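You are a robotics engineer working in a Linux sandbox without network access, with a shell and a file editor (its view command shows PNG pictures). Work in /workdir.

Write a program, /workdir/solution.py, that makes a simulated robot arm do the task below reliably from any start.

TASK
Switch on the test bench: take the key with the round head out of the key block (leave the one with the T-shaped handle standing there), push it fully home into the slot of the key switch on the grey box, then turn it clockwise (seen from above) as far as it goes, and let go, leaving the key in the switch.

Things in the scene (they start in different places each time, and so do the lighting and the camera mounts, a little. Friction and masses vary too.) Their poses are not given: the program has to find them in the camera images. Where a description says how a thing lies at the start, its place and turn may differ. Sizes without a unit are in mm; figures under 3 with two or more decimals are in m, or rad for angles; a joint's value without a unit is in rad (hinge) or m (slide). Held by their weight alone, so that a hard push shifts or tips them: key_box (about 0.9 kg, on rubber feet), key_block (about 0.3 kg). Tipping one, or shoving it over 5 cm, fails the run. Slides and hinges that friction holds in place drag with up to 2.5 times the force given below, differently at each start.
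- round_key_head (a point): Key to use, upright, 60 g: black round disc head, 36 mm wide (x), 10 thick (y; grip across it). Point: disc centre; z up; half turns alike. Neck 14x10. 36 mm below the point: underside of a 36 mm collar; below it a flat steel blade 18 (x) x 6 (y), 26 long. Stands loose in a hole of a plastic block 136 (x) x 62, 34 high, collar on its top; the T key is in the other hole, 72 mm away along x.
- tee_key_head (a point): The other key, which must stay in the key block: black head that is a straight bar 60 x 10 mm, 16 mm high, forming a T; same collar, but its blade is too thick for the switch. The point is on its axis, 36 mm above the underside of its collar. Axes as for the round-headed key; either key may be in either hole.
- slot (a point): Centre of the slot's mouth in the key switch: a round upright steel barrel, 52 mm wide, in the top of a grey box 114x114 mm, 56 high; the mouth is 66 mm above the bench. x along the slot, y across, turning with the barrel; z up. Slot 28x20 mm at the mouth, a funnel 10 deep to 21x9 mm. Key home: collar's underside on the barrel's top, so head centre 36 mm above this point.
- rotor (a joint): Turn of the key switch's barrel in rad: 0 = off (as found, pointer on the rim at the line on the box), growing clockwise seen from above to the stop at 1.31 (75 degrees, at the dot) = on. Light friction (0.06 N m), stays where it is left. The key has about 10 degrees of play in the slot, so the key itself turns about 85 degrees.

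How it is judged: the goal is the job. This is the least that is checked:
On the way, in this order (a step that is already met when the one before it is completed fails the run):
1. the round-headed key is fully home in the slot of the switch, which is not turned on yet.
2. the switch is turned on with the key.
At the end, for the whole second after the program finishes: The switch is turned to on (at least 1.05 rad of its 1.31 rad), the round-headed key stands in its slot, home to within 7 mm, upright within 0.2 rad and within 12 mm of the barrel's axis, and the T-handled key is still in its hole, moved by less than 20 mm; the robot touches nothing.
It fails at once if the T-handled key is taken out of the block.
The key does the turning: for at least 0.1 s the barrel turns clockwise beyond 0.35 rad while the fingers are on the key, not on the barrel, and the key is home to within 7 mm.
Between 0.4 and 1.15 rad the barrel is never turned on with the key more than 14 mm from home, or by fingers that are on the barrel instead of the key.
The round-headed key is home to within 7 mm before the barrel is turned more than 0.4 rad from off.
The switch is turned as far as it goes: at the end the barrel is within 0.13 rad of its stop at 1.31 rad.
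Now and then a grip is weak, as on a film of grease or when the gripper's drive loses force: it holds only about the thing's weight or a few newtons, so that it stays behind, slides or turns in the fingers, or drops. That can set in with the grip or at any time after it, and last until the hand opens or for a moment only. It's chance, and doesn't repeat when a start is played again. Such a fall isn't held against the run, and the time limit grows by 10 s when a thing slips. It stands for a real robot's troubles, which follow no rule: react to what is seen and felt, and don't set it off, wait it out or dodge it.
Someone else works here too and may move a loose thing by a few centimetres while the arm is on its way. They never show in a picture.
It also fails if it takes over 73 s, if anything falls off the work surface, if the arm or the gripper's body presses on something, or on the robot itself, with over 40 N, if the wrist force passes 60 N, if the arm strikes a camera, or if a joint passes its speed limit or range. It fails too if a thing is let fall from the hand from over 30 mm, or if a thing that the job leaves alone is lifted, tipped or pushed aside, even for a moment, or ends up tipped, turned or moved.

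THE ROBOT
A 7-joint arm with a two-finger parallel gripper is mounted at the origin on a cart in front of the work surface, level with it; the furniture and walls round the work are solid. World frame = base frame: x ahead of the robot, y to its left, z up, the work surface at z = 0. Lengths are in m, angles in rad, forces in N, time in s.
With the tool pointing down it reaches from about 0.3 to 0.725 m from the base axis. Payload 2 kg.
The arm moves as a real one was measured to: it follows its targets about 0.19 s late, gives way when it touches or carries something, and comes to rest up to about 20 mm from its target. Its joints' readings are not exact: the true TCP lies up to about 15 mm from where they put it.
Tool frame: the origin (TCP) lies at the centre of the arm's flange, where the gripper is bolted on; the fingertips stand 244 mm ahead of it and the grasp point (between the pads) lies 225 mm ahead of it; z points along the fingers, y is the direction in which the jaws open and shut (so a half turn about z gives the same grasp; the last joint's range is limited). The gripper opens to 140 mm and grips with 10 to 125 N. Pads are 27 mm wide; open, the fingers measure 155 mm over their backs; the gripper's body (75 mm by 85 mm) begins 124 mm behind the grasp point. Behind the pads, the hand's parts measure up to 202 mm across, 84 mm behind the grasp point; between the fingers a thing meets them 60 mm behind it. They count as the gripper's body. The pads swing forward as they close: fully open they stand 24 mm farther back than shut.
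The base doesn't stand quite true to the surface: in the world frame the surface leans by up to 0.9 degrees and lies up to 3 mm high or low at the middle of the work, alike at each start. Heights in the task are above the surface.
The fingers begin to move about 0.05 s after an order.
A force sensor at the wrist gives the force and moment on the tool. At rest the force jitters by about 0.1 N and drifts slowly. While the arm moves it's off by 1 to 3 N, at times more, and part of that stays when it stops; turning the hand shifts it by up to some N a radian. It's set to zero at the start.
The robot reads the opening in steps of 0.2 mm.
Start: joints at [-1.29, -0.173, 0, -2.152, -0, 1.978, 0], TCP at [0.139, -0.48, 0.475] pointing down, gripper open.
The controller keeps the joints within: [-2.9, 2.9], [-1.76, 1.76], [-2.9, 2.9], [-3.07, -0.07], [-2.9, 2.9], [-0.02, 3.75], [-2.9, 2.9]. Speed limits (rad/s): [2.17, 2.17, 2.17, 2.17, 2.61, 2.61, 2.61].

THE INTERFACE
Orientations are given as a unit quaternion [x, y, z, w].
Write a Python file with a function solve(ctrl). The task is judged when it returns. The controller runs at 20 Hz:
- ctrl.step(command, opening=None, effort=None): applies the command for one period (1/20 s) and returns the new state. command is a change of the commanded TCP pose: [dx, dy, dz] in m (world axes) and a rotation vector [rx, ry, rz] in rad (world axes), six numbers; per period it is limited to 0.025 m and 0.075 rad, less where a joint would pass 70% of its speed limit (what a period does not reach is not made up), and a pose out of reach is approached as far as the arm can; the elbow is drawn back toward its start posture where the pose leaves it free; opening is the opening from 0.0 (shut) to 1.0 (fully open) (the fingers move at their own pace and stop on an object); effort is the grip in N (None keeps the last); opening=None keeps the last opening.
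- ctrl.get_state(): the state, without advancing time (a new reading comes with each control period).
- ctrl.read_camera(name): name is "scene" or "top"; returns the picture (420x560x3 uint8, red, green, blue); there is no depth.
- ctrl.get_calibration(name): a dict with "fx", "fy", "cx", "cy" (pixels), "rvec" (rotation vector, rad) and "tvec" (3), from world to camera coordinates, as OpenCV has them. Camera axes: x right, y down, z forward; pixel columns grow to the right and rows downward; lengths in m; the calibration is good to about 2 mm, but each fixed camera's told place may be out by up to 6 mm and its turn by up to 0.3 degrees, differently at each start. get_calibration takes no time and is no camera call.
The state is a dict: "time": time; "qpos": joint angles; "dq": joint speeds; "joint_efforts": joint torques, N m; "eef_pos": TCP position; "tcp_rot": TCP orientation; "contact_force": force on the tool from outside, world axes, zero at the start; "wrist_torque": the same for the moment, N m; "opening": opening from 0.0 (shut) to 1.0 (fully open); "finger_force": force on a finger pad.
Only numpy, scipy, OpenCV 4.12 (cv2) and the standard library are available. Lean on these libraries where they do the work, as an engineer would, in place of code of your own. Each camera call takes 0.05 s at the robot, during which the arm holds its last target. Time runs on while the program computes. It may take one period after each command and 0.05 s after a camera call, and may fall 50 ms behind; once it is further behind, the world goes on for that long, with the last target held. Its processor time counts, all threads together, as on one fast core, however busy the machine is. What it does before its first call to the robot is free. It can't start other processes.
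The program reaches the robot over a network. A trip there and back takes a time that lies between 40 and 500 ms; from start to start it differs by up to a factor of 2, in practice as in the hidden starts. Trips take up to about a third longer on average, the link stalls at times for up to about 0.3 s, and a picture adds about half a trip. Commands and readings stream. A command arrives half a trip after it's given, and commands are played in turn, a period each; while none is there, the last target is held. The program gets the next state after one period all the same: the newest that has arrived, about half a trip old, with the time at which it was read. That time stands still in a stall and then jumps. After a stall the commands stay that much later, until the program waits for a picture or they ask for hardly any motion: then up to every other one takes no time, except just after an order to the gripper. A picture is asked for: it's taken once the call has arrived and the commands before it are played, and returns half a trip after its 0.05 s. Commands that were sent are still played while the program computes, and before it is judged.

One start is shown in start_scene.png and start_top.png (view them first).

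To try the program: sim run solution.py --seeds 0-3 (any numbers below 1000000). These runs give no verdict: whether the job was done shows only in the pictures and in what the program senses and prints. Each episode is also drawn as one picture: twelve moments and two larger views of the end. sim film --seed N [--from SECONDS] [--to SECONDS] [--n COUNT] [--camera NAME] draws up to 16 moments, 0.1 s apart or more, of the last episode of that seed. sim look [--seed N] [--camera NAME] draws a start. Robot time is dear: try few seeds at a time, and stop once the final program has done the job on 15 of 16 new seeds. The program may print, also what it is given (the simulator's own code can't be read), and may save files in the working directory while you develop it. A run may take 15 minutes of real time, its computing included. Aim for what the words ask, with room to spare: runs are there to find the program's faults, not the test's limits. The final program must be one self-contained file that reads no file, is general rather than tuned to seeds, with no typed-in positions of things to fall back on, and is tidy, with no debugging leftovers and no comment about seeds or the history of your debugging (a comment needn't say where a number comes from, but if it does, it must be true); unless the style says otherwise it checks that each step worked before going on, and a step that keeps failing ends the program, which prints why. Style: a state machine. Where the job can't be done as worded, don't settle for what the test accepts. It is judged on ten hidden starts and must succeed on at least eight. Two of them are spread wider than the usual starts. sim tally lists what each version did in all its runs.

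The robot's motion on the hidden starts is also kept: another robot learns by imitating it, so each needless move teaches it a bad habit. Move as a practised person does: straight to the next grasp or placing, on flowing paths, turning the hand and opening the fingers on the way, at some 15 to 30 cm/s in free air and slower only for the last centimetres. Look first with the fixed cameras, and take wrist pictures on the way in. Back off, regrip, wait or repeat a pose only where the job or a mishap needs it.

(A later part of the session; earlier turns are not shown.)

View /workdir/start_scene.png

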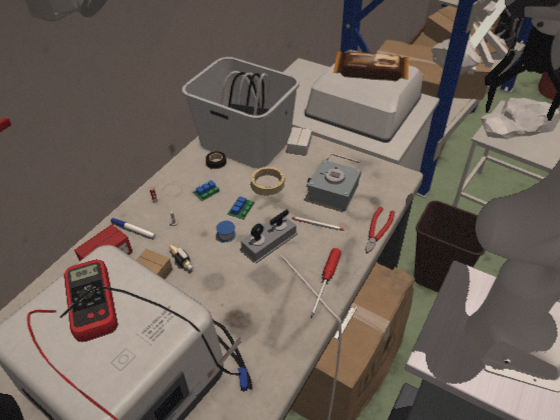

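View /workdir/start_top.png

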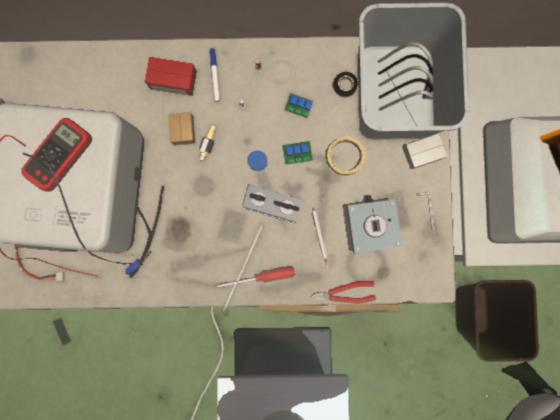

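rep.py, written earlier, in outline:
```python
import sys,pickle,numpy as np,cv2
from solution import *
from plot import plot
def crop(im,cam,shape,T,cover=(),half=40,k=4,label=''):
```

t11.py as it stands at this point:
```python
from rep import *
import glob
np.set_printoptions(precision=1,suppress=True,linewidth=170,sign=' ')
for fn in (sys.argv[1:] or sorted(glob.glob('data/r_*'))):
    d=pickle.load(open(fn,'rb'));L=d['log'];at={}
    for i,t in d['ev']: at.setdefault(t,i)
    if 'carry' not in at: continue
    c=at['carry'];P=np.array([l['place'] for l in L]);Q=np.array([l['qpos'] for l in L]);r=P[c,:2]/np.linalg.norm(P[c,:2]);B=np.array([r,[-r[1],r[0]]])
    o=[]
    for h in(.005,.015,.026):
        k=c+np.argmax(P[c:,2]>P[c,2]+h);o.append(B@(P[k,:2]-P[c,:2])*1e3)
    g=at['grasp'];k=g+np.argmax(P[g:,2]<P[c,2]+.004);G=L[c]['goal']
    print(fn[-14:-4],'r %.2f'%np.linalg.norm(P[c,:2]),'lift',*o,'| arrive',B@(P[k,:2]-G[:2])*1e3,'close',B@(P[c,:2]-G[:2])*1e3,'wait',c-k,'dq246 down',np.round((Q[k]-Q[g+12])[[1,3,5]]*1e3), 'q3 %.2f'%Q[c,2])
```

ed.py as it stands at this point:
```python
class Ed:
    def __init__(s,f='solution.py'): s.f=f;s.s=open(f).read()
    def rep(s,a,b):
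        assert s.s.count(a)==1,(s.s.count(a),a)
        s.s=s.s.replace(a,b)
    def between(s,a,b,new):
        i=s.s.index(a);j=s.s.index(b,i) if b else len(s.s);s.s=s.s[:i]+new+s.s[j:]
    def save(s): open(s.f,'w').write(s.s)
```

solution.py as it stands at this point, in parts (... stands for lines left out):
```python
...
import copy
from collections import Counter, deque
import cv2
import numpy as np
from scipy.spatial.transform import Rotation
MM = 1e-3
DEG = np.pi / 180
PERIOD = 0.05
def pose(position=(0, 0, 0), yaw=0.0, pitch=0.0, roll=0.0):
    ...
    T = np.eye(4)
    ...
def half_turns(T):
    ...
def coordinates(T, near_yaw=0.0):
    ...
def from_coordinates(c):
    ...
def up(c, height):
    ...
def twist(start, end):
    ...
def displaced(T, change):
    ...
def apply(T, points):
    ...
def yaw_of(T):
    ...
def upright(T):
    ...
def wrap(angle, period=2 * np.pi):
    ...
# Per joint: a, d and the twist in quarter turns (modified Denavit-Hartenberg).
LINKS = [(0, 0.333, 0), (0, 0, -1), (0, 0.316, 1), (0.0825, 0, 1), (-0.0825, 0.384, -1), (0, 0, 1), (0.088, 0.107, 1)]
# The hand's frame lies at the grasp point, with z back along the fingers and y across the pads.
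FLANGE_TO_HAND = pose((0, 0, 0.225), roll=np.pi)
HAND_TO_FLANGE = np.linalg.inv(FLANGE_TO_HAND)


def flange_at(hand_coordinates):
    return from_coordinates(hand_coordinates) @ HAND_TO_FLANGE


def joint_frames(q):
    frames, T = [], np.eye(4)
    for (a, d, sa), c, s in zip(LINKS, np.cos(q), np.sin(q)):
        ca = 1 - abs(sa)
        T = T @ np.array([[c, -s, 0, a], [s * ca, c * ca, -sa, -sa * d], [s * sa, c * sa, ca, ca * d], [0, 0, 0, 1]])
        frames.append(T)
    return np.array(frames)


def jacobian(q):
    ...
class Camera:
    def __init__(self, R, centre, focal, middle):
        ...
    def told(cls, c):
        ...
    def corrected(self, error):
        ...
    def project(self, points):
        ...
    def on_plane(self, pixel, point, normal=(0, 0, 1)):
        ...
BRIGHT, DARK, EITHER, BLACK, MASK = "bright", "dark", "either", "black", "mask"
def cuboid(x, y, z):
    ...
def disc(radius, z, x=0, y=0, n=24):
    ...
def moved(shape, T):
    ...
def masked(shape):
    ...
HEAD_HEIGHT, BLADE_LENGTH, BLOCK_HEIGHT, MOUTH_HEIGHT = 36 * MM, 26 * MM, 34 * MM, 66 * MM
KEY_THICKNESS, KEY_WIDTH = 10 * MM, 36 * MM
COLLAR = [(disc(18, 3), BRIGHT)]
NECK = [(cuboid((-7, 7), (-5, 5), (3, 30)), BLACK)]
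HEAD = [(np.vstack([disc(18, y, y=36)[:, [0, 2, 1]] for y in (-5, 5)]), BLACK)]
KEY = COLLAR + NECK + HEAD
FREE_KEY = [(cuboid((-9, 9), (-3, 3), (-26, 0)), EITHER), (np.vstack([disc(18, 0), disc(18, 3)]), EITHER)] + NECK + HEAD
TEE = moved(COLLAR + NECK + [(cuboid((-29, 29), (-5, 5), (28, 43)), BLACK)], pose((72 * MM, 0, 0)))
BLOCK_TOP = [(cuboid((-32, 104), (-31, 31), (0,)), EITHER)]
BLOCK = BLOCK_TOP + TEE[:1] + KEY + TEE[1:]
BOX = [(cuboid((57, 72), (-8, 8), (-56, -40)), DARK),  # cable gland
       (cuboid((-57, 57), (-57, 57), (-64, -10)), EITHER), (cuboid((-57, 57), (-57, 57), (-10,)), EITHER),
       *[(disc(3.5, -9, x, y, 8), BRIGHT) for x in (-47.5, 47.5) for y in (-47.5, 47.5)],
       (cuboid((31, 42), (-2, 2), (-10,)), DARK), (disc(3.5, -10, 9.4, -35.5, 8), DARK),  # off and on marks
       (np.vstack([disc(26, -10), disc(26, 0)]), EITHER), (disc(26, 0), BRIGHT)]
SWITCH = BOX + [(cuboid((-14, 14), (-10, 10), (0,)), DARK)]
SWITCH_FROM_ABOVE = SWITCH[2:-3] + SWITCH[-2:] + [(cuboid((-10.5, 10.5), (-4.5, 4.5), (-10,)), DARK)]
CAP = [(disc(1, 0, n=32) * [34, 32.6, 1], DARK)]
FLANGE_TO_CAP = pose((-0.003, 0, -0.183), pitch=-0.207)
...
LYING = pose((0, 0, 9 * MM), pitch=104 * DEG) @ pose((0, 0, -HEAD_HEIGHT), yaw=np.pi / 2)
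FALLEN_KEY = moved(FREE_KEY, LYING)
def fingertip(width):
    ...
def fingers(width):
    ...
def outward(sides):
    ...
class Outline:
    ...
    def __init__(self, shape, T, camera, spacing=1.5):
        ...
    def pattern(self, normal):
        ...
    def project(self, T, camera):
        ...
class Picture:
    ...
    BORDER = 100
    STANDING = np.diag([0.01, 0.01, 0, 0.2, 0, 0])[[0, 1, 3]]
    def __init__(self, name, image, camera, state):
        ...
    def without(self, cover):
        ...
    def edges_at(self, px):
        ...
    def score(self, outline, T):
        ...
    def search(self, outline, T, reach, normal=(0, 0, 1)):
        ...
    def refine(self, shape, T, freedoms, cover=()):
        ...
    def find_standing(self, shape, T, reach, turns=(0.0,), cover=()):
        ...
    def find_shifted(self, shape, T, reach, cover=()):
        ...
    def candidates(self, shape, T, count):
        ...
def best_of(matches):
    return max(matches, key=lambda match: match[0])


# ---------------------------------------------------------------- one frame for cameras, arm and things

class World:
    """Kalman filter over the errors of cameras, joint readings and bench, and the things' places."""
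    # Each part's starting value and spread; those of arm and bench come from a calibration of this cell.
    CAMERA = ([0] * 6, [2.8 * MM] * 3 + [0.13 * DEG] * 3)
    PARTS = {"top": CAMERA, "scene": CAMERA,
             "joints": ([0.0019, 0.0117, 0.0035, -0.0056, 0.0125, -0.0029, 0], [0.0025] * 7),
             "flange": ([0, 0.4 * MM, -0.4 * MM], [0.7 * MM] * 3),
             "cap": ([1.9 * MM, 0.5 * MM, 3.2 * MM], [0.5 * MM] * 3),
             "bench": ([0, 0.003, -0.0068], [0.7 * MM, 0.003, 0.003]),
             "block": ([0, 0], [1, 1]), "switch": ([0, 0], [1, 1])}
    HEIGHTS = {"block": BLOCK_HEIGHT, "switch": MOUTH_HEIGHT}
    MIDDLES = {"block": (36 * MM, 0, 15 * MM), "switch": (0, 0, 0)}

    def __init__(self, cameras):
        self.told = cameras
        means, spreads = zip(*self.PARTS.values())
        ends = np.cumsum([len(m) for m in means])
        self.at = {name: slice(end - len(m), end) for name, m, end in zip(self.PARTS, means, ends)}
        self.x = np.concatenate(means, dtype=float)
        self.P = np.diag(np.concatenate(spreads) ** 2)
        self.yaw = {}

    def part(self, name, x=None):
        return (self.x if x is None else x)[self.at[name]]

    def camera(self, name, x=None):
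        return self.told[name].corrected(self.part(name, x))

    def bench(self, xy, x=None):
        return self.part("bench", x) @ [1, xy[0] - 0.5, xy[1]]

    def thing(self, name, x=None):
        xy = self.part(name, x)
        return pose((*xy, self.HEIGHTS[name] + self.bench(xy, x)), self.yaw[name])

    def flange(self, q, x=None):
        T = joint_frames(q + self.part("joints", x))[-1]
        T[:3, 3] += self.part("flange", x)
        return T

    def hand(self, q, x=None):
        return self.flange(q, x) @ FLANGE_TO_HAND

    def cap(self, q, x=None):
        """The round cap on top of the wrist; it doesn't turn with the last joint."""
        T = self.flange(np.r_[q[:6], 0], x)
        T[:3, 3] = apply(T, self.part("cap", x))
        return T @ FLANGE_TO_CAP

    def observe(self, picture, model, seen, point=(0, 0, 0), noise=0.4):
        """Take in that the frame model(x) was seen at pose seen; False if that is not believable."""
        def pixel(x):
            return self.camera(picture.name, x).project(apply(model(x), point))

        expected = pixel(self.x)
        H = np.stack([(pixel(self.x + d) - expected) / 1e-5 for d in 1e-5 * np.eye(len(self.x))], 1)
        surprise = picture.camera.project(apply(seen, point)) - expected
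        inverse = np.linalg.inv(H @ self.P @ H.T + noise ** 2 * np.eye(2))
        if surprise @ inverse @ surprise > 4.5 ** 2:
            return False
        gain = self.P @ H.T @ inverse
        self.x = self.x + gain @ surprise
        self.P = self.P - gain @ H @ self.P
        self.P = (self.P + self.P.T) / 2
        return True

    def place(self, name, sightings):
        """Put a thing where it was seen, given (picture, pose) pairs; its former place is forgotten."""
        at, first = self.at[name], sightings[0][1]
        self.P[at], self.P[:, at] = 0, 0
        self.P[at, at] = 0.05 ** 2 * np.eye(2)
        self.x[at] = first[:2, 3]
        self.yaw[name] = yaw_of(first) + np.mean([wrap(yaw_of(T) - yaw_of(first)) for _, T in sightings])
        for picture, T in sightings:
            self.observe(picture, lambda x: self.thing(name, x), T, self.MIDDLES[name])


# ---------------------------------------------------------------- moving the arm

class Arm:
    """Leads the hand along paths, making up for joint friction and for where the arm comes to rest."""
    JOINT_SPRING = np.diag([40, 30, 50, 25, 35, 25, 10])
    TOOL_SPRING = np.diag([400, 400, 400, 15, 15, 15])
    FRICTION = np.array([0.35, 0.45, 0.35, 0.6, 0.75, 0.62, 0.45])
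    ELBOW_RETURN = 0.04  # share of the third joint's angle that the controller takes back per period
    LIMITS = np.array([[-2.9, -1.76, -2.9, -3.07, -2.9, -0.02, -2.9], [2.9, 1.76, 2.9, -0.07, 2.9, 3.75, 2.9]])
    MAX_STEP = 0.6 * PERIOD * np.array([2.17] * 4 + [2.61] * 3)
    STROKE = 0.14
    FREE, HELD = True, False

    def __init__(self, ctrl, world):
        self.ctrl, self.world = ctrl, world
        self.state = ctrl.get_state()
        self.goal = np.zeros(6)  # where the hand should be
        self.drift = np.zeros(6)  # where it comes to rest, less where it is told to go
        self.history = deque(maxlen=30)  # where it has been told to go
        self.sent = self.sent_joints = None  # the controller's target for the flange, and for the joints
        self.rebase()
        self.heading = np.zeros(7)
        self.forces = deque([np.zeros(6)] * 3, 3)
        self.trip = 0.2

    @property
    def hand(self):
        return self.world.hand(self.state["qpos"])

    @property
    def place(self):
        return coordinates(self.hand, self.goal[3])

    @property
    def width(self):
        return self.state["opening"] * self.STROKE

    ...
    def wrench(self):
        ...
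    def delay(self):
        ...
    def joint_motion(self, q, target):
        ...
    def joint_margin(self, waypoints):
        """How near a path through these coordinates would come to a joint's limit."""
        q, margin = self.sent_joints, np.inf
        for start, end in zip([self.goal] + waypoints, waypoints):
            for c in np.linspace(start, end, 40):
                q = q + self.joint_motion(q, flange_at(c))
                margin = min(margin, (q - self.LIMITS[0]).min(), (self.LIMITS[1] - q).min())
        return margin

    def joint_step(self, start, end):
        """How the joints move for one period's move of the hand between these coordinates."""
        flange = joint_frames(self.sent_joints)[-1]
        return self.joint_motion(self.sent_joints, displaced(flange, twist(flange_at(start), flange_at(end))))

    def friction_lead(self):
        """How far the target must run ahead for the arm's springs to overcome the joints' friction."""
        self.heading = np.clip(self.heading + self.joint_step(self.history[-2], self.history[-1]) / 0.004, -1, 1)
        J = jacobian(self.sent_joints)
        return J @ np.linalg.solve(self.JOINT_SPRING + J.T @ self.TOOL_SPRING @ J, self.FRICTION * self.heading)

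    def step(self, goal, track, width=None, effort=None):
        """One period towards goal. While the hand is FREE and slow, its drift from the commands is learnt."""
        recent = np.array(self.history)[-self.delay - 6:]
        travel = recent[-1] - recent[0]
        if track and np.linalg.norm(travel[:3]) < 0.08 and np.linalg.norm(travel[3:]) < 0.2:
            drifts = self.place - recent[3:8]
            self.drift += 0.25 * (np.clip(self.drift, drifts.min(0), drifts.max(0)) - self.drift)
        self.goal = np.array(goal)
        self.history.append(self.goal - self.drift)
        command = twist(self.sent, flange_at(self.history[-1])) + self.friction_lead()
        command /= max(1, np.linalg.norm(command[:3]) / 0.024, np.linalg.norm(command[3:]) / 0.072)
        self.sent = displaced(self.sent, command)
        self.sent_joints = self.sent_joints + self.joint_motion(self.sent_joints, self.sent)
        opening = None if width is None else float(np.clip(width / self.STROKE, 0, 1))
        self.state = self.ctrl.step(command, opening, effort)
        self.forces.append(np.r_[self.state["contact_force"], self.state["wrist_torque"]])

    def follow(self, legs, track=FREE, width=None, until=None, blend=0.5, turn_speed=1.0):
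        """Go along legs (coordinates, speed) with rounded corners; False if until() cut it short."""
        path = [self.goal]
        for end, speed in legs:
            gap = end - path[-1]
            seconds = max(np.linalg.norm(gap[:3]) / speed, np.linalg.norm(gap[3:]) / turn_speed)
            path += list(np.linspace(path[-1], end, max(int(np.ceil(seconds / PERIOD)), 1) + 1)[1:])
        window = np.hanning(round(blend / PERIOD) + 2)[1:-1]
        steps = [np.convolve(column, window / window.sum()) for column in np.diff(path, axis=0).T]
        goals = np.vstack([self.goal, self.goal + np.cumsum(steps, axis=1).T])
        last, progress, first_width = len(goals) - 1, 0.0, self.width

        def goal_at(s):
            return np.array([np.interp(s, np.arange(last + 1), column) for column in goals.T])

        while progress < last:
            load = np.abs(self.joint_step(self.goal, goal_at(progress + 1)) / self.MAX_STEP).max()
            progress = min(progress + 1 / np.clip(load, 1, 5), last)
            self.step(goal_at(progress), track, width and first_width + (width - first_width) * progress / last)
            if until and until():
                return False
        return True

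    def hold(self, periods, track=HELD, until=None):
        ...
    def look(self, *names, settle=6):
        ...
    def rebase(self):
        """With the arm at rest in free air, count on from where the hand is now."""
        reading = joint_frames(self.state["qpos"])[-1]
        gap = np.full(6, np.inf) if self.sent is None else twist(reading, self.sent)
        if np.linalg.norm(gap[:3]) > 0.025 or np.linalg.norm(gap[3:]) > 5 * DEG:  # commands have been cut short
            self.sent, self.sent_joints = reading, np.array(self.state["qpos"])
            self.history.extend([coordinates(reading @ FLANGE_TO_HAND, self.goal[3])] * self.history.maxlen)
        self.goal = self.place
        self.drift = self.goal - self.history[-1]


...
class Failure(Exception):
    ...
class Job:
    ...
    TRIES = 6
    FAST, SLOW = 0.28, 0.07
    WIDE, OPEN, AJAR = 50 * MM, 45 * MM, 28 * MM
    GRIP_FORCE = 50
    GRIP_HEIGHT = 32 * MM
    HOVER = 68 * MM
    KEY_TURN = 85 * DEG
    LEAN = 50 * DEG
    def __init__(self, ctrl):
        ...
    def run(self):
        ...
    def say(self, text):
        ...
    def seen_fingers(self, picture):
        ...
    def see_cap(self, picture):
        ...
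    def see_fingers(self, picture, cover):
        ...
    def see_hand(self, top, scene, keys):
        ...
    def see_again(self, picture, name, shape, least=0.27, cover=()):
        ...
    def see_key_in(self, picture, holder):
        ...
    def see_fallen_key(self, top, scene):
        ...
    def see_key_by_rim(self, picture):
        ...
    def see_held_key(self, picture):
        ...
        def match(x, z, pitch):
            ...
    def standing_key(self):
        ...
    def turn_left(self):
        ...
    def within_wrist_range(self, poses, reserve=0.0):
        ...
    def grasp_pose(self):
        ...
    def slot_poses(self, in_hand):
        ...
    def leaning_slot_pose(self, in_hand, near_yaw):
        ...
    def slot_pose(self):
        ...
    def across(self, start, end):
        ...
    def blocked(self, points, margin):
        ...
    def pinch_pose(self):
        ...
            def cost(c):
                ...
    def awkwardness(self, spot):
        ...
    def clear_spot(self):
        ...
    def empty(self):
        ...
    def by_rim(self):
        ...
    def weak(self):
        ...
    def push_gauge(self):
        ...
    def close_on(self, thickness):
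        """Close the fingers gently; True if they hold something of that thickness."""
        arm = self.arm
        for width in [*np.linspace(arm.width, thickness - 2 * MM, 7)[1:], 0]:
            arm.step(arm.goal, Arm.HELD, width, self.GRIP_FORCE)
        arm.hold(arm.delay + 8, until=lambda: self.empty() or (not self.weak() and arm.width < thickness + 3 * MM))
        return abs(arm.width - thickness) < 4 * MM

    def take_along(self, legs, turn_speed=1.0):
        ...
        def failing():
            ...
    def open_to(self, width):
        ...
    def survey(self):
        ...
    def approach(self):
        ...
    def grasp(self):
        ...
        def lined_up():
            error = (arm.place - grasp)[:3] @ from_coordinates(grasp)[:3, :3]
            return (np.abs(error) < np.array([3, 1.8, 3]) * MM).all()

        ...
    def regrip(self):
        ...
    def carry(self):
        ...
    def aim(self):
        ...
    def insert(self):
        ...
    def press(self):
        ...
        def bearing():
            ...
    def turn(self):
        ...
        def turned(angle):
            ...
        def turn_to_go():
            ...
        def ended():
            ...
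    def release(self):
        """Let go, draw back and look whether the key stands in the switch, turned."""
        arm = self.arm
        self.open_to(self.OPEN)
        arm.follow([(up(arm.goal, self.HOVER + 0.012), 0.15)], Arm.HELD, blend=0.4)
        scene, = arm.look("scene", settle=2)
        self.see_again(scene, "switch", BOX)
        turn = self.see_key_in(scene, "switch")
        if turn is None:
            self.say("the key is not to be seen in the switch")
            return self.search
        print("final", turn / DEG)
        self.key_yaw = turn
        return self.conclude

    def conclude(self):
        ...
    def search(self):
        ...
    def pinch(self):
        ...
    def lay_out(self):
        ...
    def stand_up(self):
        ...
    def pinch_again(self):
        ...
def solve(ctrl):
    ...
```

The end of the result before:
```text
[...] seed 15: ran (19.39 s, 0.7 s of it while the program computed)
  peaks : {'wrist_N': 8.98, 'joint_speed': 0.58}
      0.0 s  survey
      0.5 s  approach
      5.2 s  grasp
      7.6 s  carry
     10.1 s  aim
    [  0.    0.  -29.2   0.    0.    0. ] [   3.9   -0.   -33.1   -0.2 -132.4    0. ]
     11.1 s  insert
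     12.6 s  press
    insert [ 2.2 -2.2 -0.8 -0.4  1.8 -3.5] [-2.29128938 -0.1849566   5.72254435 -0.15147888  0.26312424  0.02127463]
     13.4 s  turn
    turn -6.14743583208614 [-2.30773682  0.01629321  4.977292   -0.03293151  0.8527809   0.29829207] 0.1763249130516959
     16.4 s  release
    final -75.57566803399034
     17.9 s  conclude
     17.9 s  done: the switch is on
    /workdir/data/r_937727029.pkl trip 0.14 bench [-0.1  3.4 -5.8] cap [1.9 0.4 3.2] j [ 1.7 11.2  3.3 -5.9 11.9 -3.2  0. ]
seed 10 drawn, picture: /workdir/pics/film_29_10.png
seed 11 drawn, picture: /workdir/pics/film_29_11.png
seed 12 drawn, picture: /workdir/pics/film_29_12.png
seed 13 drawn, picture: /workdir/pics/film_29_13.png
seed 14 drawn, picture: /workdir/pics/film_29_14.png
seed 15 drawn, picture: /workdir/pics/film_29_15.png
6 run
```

```bash
cd /workdir; python3 rep.py data/r_896570923.pkl; python3 - <<'E'
from rep import *
ims=[]
for n in(896570923,898202579,893684450,893835318,935887722,937727029):
    d=pickle.load(open('data/r_%d.pkl'%n,'rb'))
    for pic,ln in((5,4),(6,3)):
        f=[f for f in d['fits'] if f['pic']==pic and len(f['shape'])==ln][-1]
        ims.append(crop(d['pics'][pic]['image'],Camera(**f['cam']),f['shape'],f['T'],f['cover'],half=24,k=9,label='%.2f'%f['score']))
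sheet(ims,4)
E
python3 t11.py data/r_89*.pkl data/r_93[57]*.pkl
```

View /workdir/pics/a.png

View /workdir/pics/p.png

```text
[(0.0, 'survey'), (0.0, 'approach'), (3.2, 'grasp'), (5.300000000000001, 'carry'), (8.200000000000001, 'aim'), (8.5, 'insert'), (9.850000000000001, 'press'), (10.75, 'turn'), (13.950000000000001, 'release'), (15.350000000000001, 'conclude'), (15.350000000000001, 'done: the switch is on')]
_893684450 r 0.56 lift [ 0.1  0.1] [ 1.2  0. ] [ 1.9  0. ] | arrive [-0.2  0.2] close [ 0.3 -0. ] wait 11 dq246 down [ 85. -46. 140.] q3 0.27
_893835318 r 0.52 lift [-0.3 -0.1] [ 1.2 -0.3] [ 1.4 -0.3] | arrive [ 0.   0.3] close [ 0.6  0.2] wait 13 dq246 down [ 97. -36. 122.] q3 0.34
_896570923 r 0.50 lift [-0.9  1.5] [ 0.   1.3] [ 0.7  1.3] | arrive [-2.9 -1. ] close [ 0.1 -0.6] wait 12 dq246 down [113. -86. 206.] q3 0.28
_898202579 r 0.48 lift [ 0.3 -0.7] [ 1.8 -0.8] [ 2.2 -0.9] | arrive [-1.1  0.6] close [-0.1  0.5] wait 13 dq246 down [136. -49. 177.] q3 0.29
_935887722 r 0.50 lift [ 0.1 -0. ] [ 1.6 -0.2] [ 2.1 -0.2] | arrive [-0.8  0.7] close [ 0.1  0.2] wait 13 dq246 down [138. -44. 177.] q3 0.30
_937727029 r 0.63 lift [-0.1 -0.1] [ 1.1 -0.2] [ 1.5 -0.2] | arrive [-0.2  0. ] close [ 0.6  0. ] wait 15 dq246 down [ 65. -39. 117.] q3 0.19
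Traceback (most recent call last):
  File "<stdin>", line 6, in <module>
IndexError: list index out of range
```

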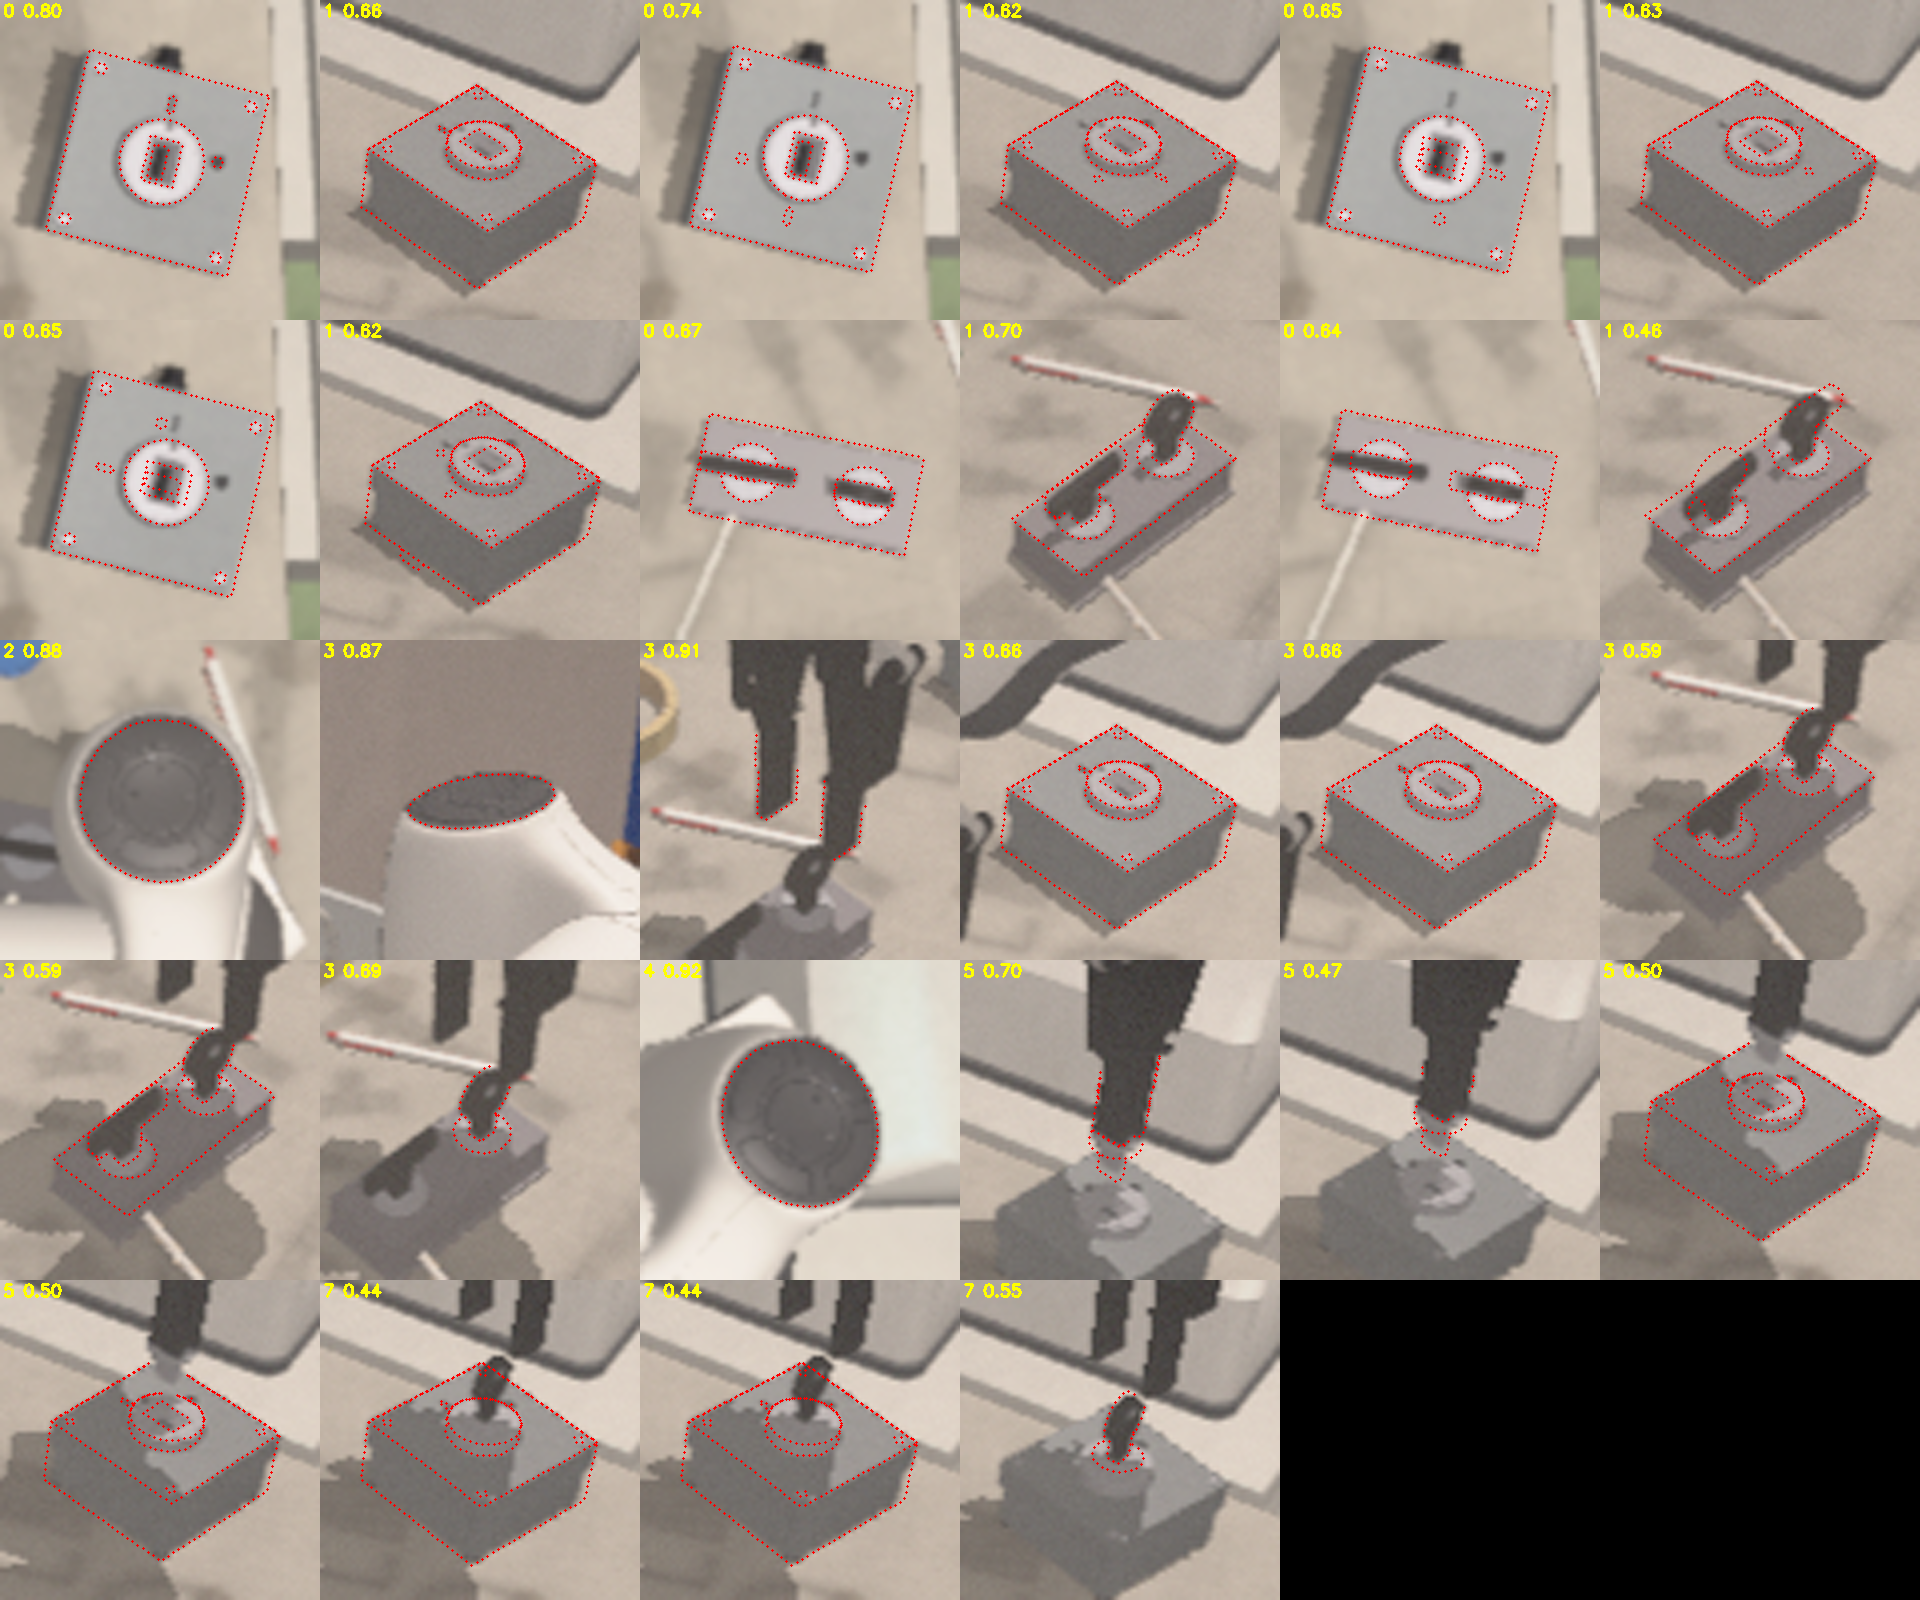

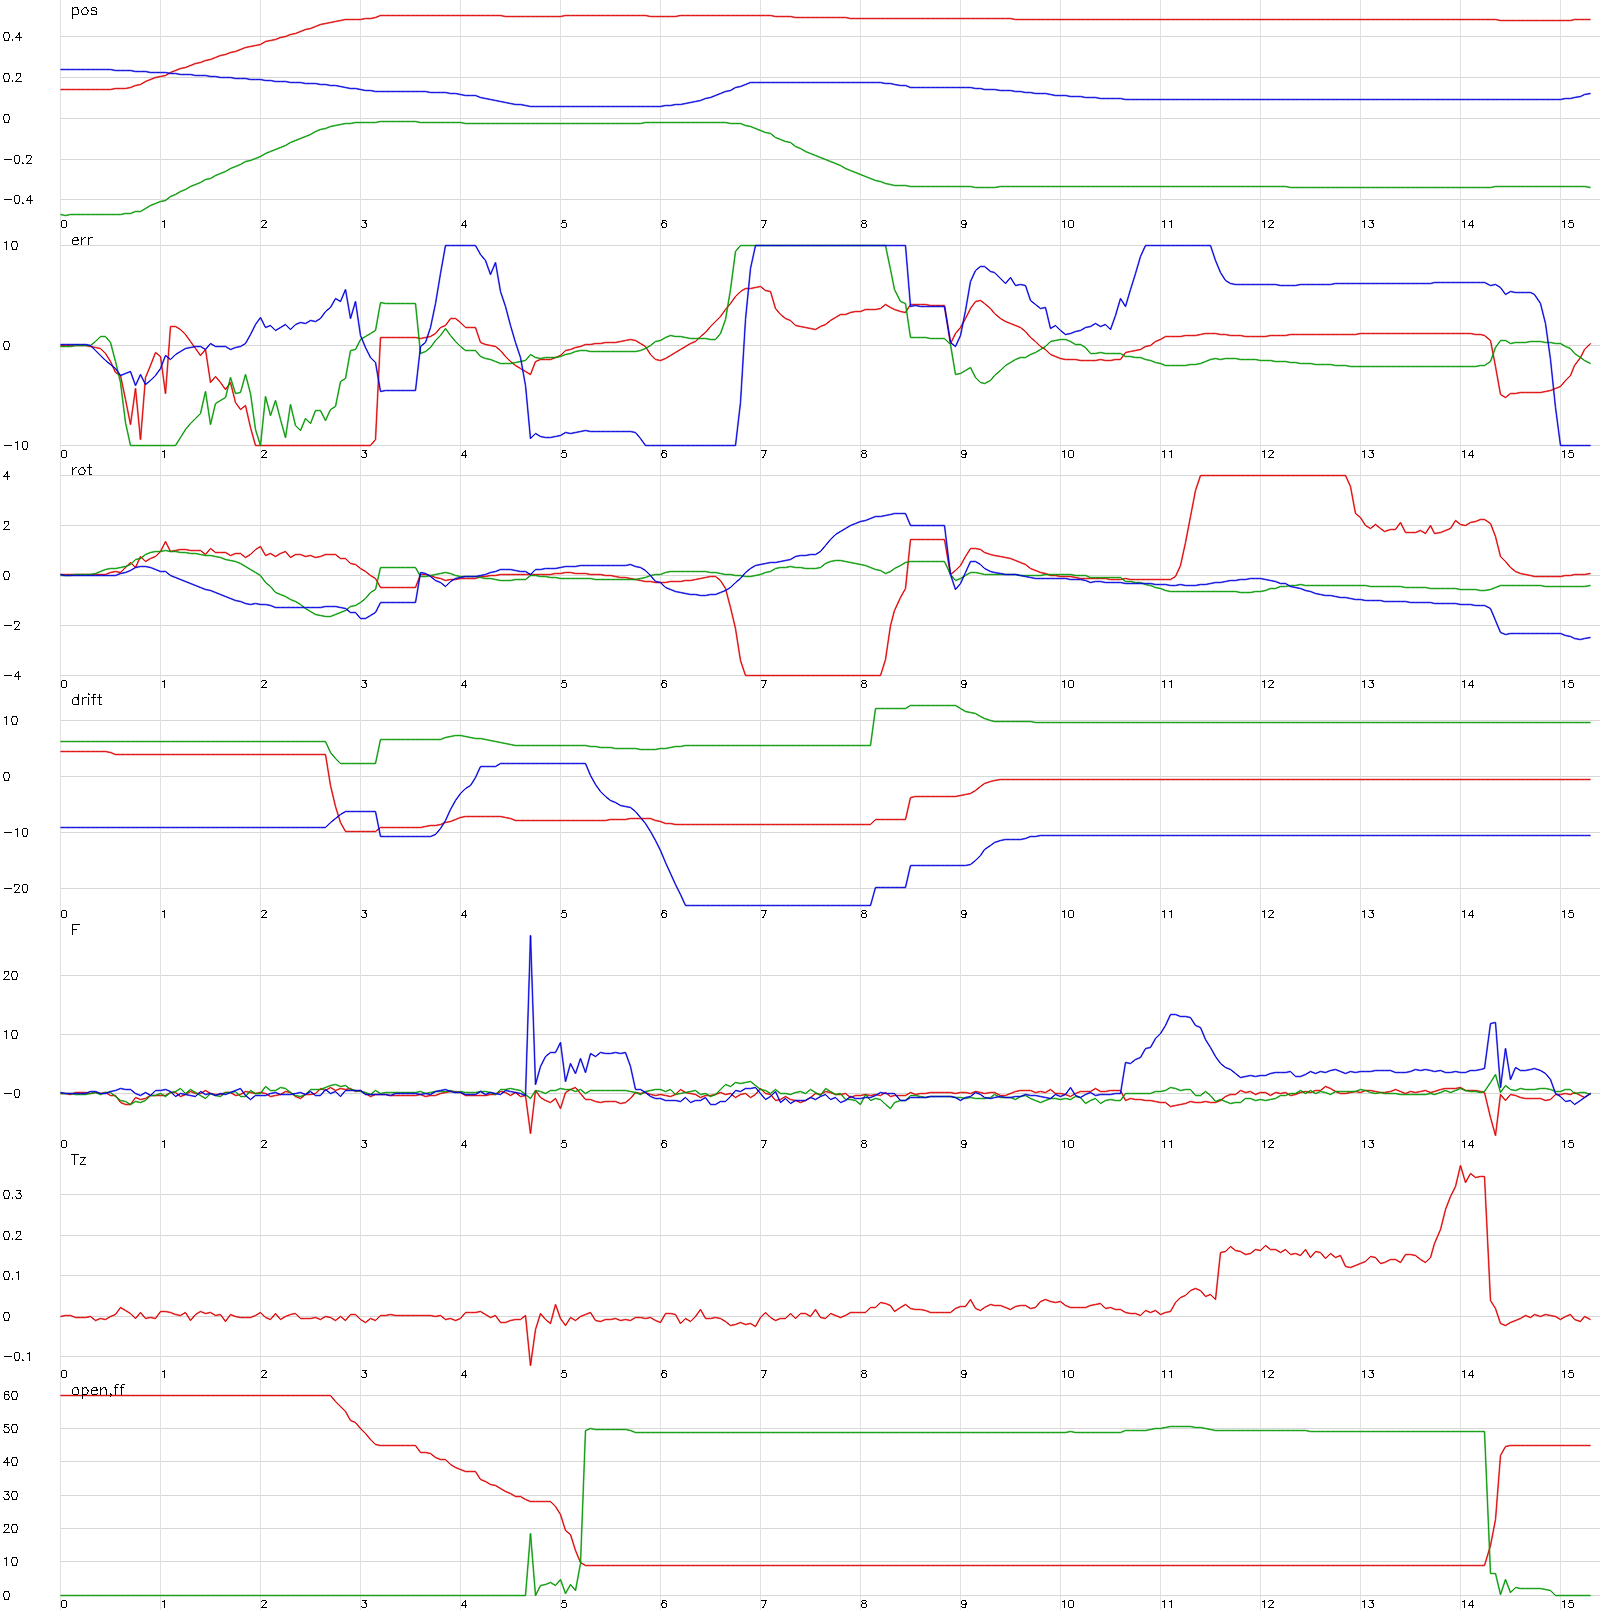

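```bash
cd /workdir; python3 - <<'E'
from ed import Ed
e=Ed()
e.between("        recent = np.array(self.history)","        command /= max(",'''        if track:
            self.learn_drift()
        self.goal = np.array(goal)
        q = self.sent_joints
        misreading = twist(joint_frames(q)[-1] @ FLANGE_TO_HAND, self.world.hand(q))
        self.history.append(displaced(from_coordinates(goal), -misreading - self.drift))
        command = twist(self.sent, self.history[-1] @ HAND_TO_FLANGE) + self.friction_lead()
''')
e.rep('''    def step(self, goal''','''    def learn_drift(self):
        """Compare the readings with the commands of about one delay ago, along the axes that hardly move."""
        reading = joint_frames(self.state["qpos"])[-1] @ FLANGE_TO_HAND
        drifts = np.array([twist(self.history[-self.delay + i], reading) for i in (-5, -3, -1, 1)])
        travel = np.abs(twist(self.history[-self.delay - 5], self.history[-1]))
        if np.linalg.norm(travel[:3]) < 0.09 and np.linalg.norm(travel[3:]) < 0.2:
            quiet = travel < [0.014] * 3 + [0.04] * 3
            self.drift += 0.25 * quiet * (np.clip(self.drift, drifts.min(0), drifts.max(0)) - self.drift)

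    def step(self, goal''')
e.rep("While the hand is FREE and slow, its drift","While the hand is FREE, its drift")
e.between("    def joint_step(","    def friction_lead",'''    def joint_step(self, start, end):
        """How the joints move for one period's move of the hand between these poses."""
        flange, motion = joint_frames(self.sent_joints)[-1], twist(start @ HAND_TO_FLANGE, end @ HAND_TO_FLANGE)
        return self.joint_motion(self.sent_joints, displaced(flange, motion))

''')
e.rep("self.joint_motion(q, flange_at(c))","self.joint_motion(q, from_coordinates(c) @ HAND_TO_FLANGE)")
e.between("def flange_at(","def joint_frames(","")
e.rep("            load = np.abs(self.joint_step(self.goal, goal_at(progress + 1)) / self.MAX_STEP).max()\n","""            needed = self.joint_step(from_coordinates(self.goal), from_coordinates(goal_at(progress + 1)))
            load = np.abs(needed / self.MAX_STEP).max()
""")
e.rep("self.history.extend([coordinates(reading @ FLANGE_TO_HAND, self.goal[3])] * self.history.maxlen)","self.history.extend([reading @ FLANGE_TO_HAND] * self.history.maxlen)")
e.rep("        self.drift = self.goal - self.history[-1]\n","        self.drift = twist(self.history[-1], reading @ FLANGE_TO_HAND)\n")
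e.rep('''    @property
    def width(''','''    @property
    def speed(self):
        return np.linalg.norm(jacobian(self.state["qpos"])[:3] @ self.state["dq"])

    @property
    def width(''')
e.rep("return (np.abs(error) < np.array([3, 1.8, 3]) * MM).all()","return (np.abs(error) < np.array([3, 1.8, 3]) * MM).all() and arm.speed < 0.025")
e.rep('''        arm = self.arm
        self.open_to(self.OPEN)
        arm.follow([(up(arm.goal, self.HOVER + 0.012)''','''        arm = self.arm
        arm.follow([(arm.place, self.SLOW)], Arm.HELD, blend=0.05)
        self.open_to(self.OPEN)
        arm.follow([(up(arm.goal, self.HOVER + 0.012)''')
e.save()
from rep import *
ims=[]
for n in(896570923,898202579,893684450,893835318,935887722,937727029):
    d=pickle.load(open('data/r_%d.pkl'%n,'rb'))
    for pic,ln in((5,4),(7,3)):
        f=[f for f in d['fits'] if f['pic']==pic and len(f['shape'])==ln][-1]
        ims.append(crop(d['pics'][pic]['image'],Camera(**f['cam']),f['shape'],f['T'],f['cover'],half=24,k=9,label='%.2f'%f['score']))
sheet(ims,4)
E
```

View /workdir/pics/a.png

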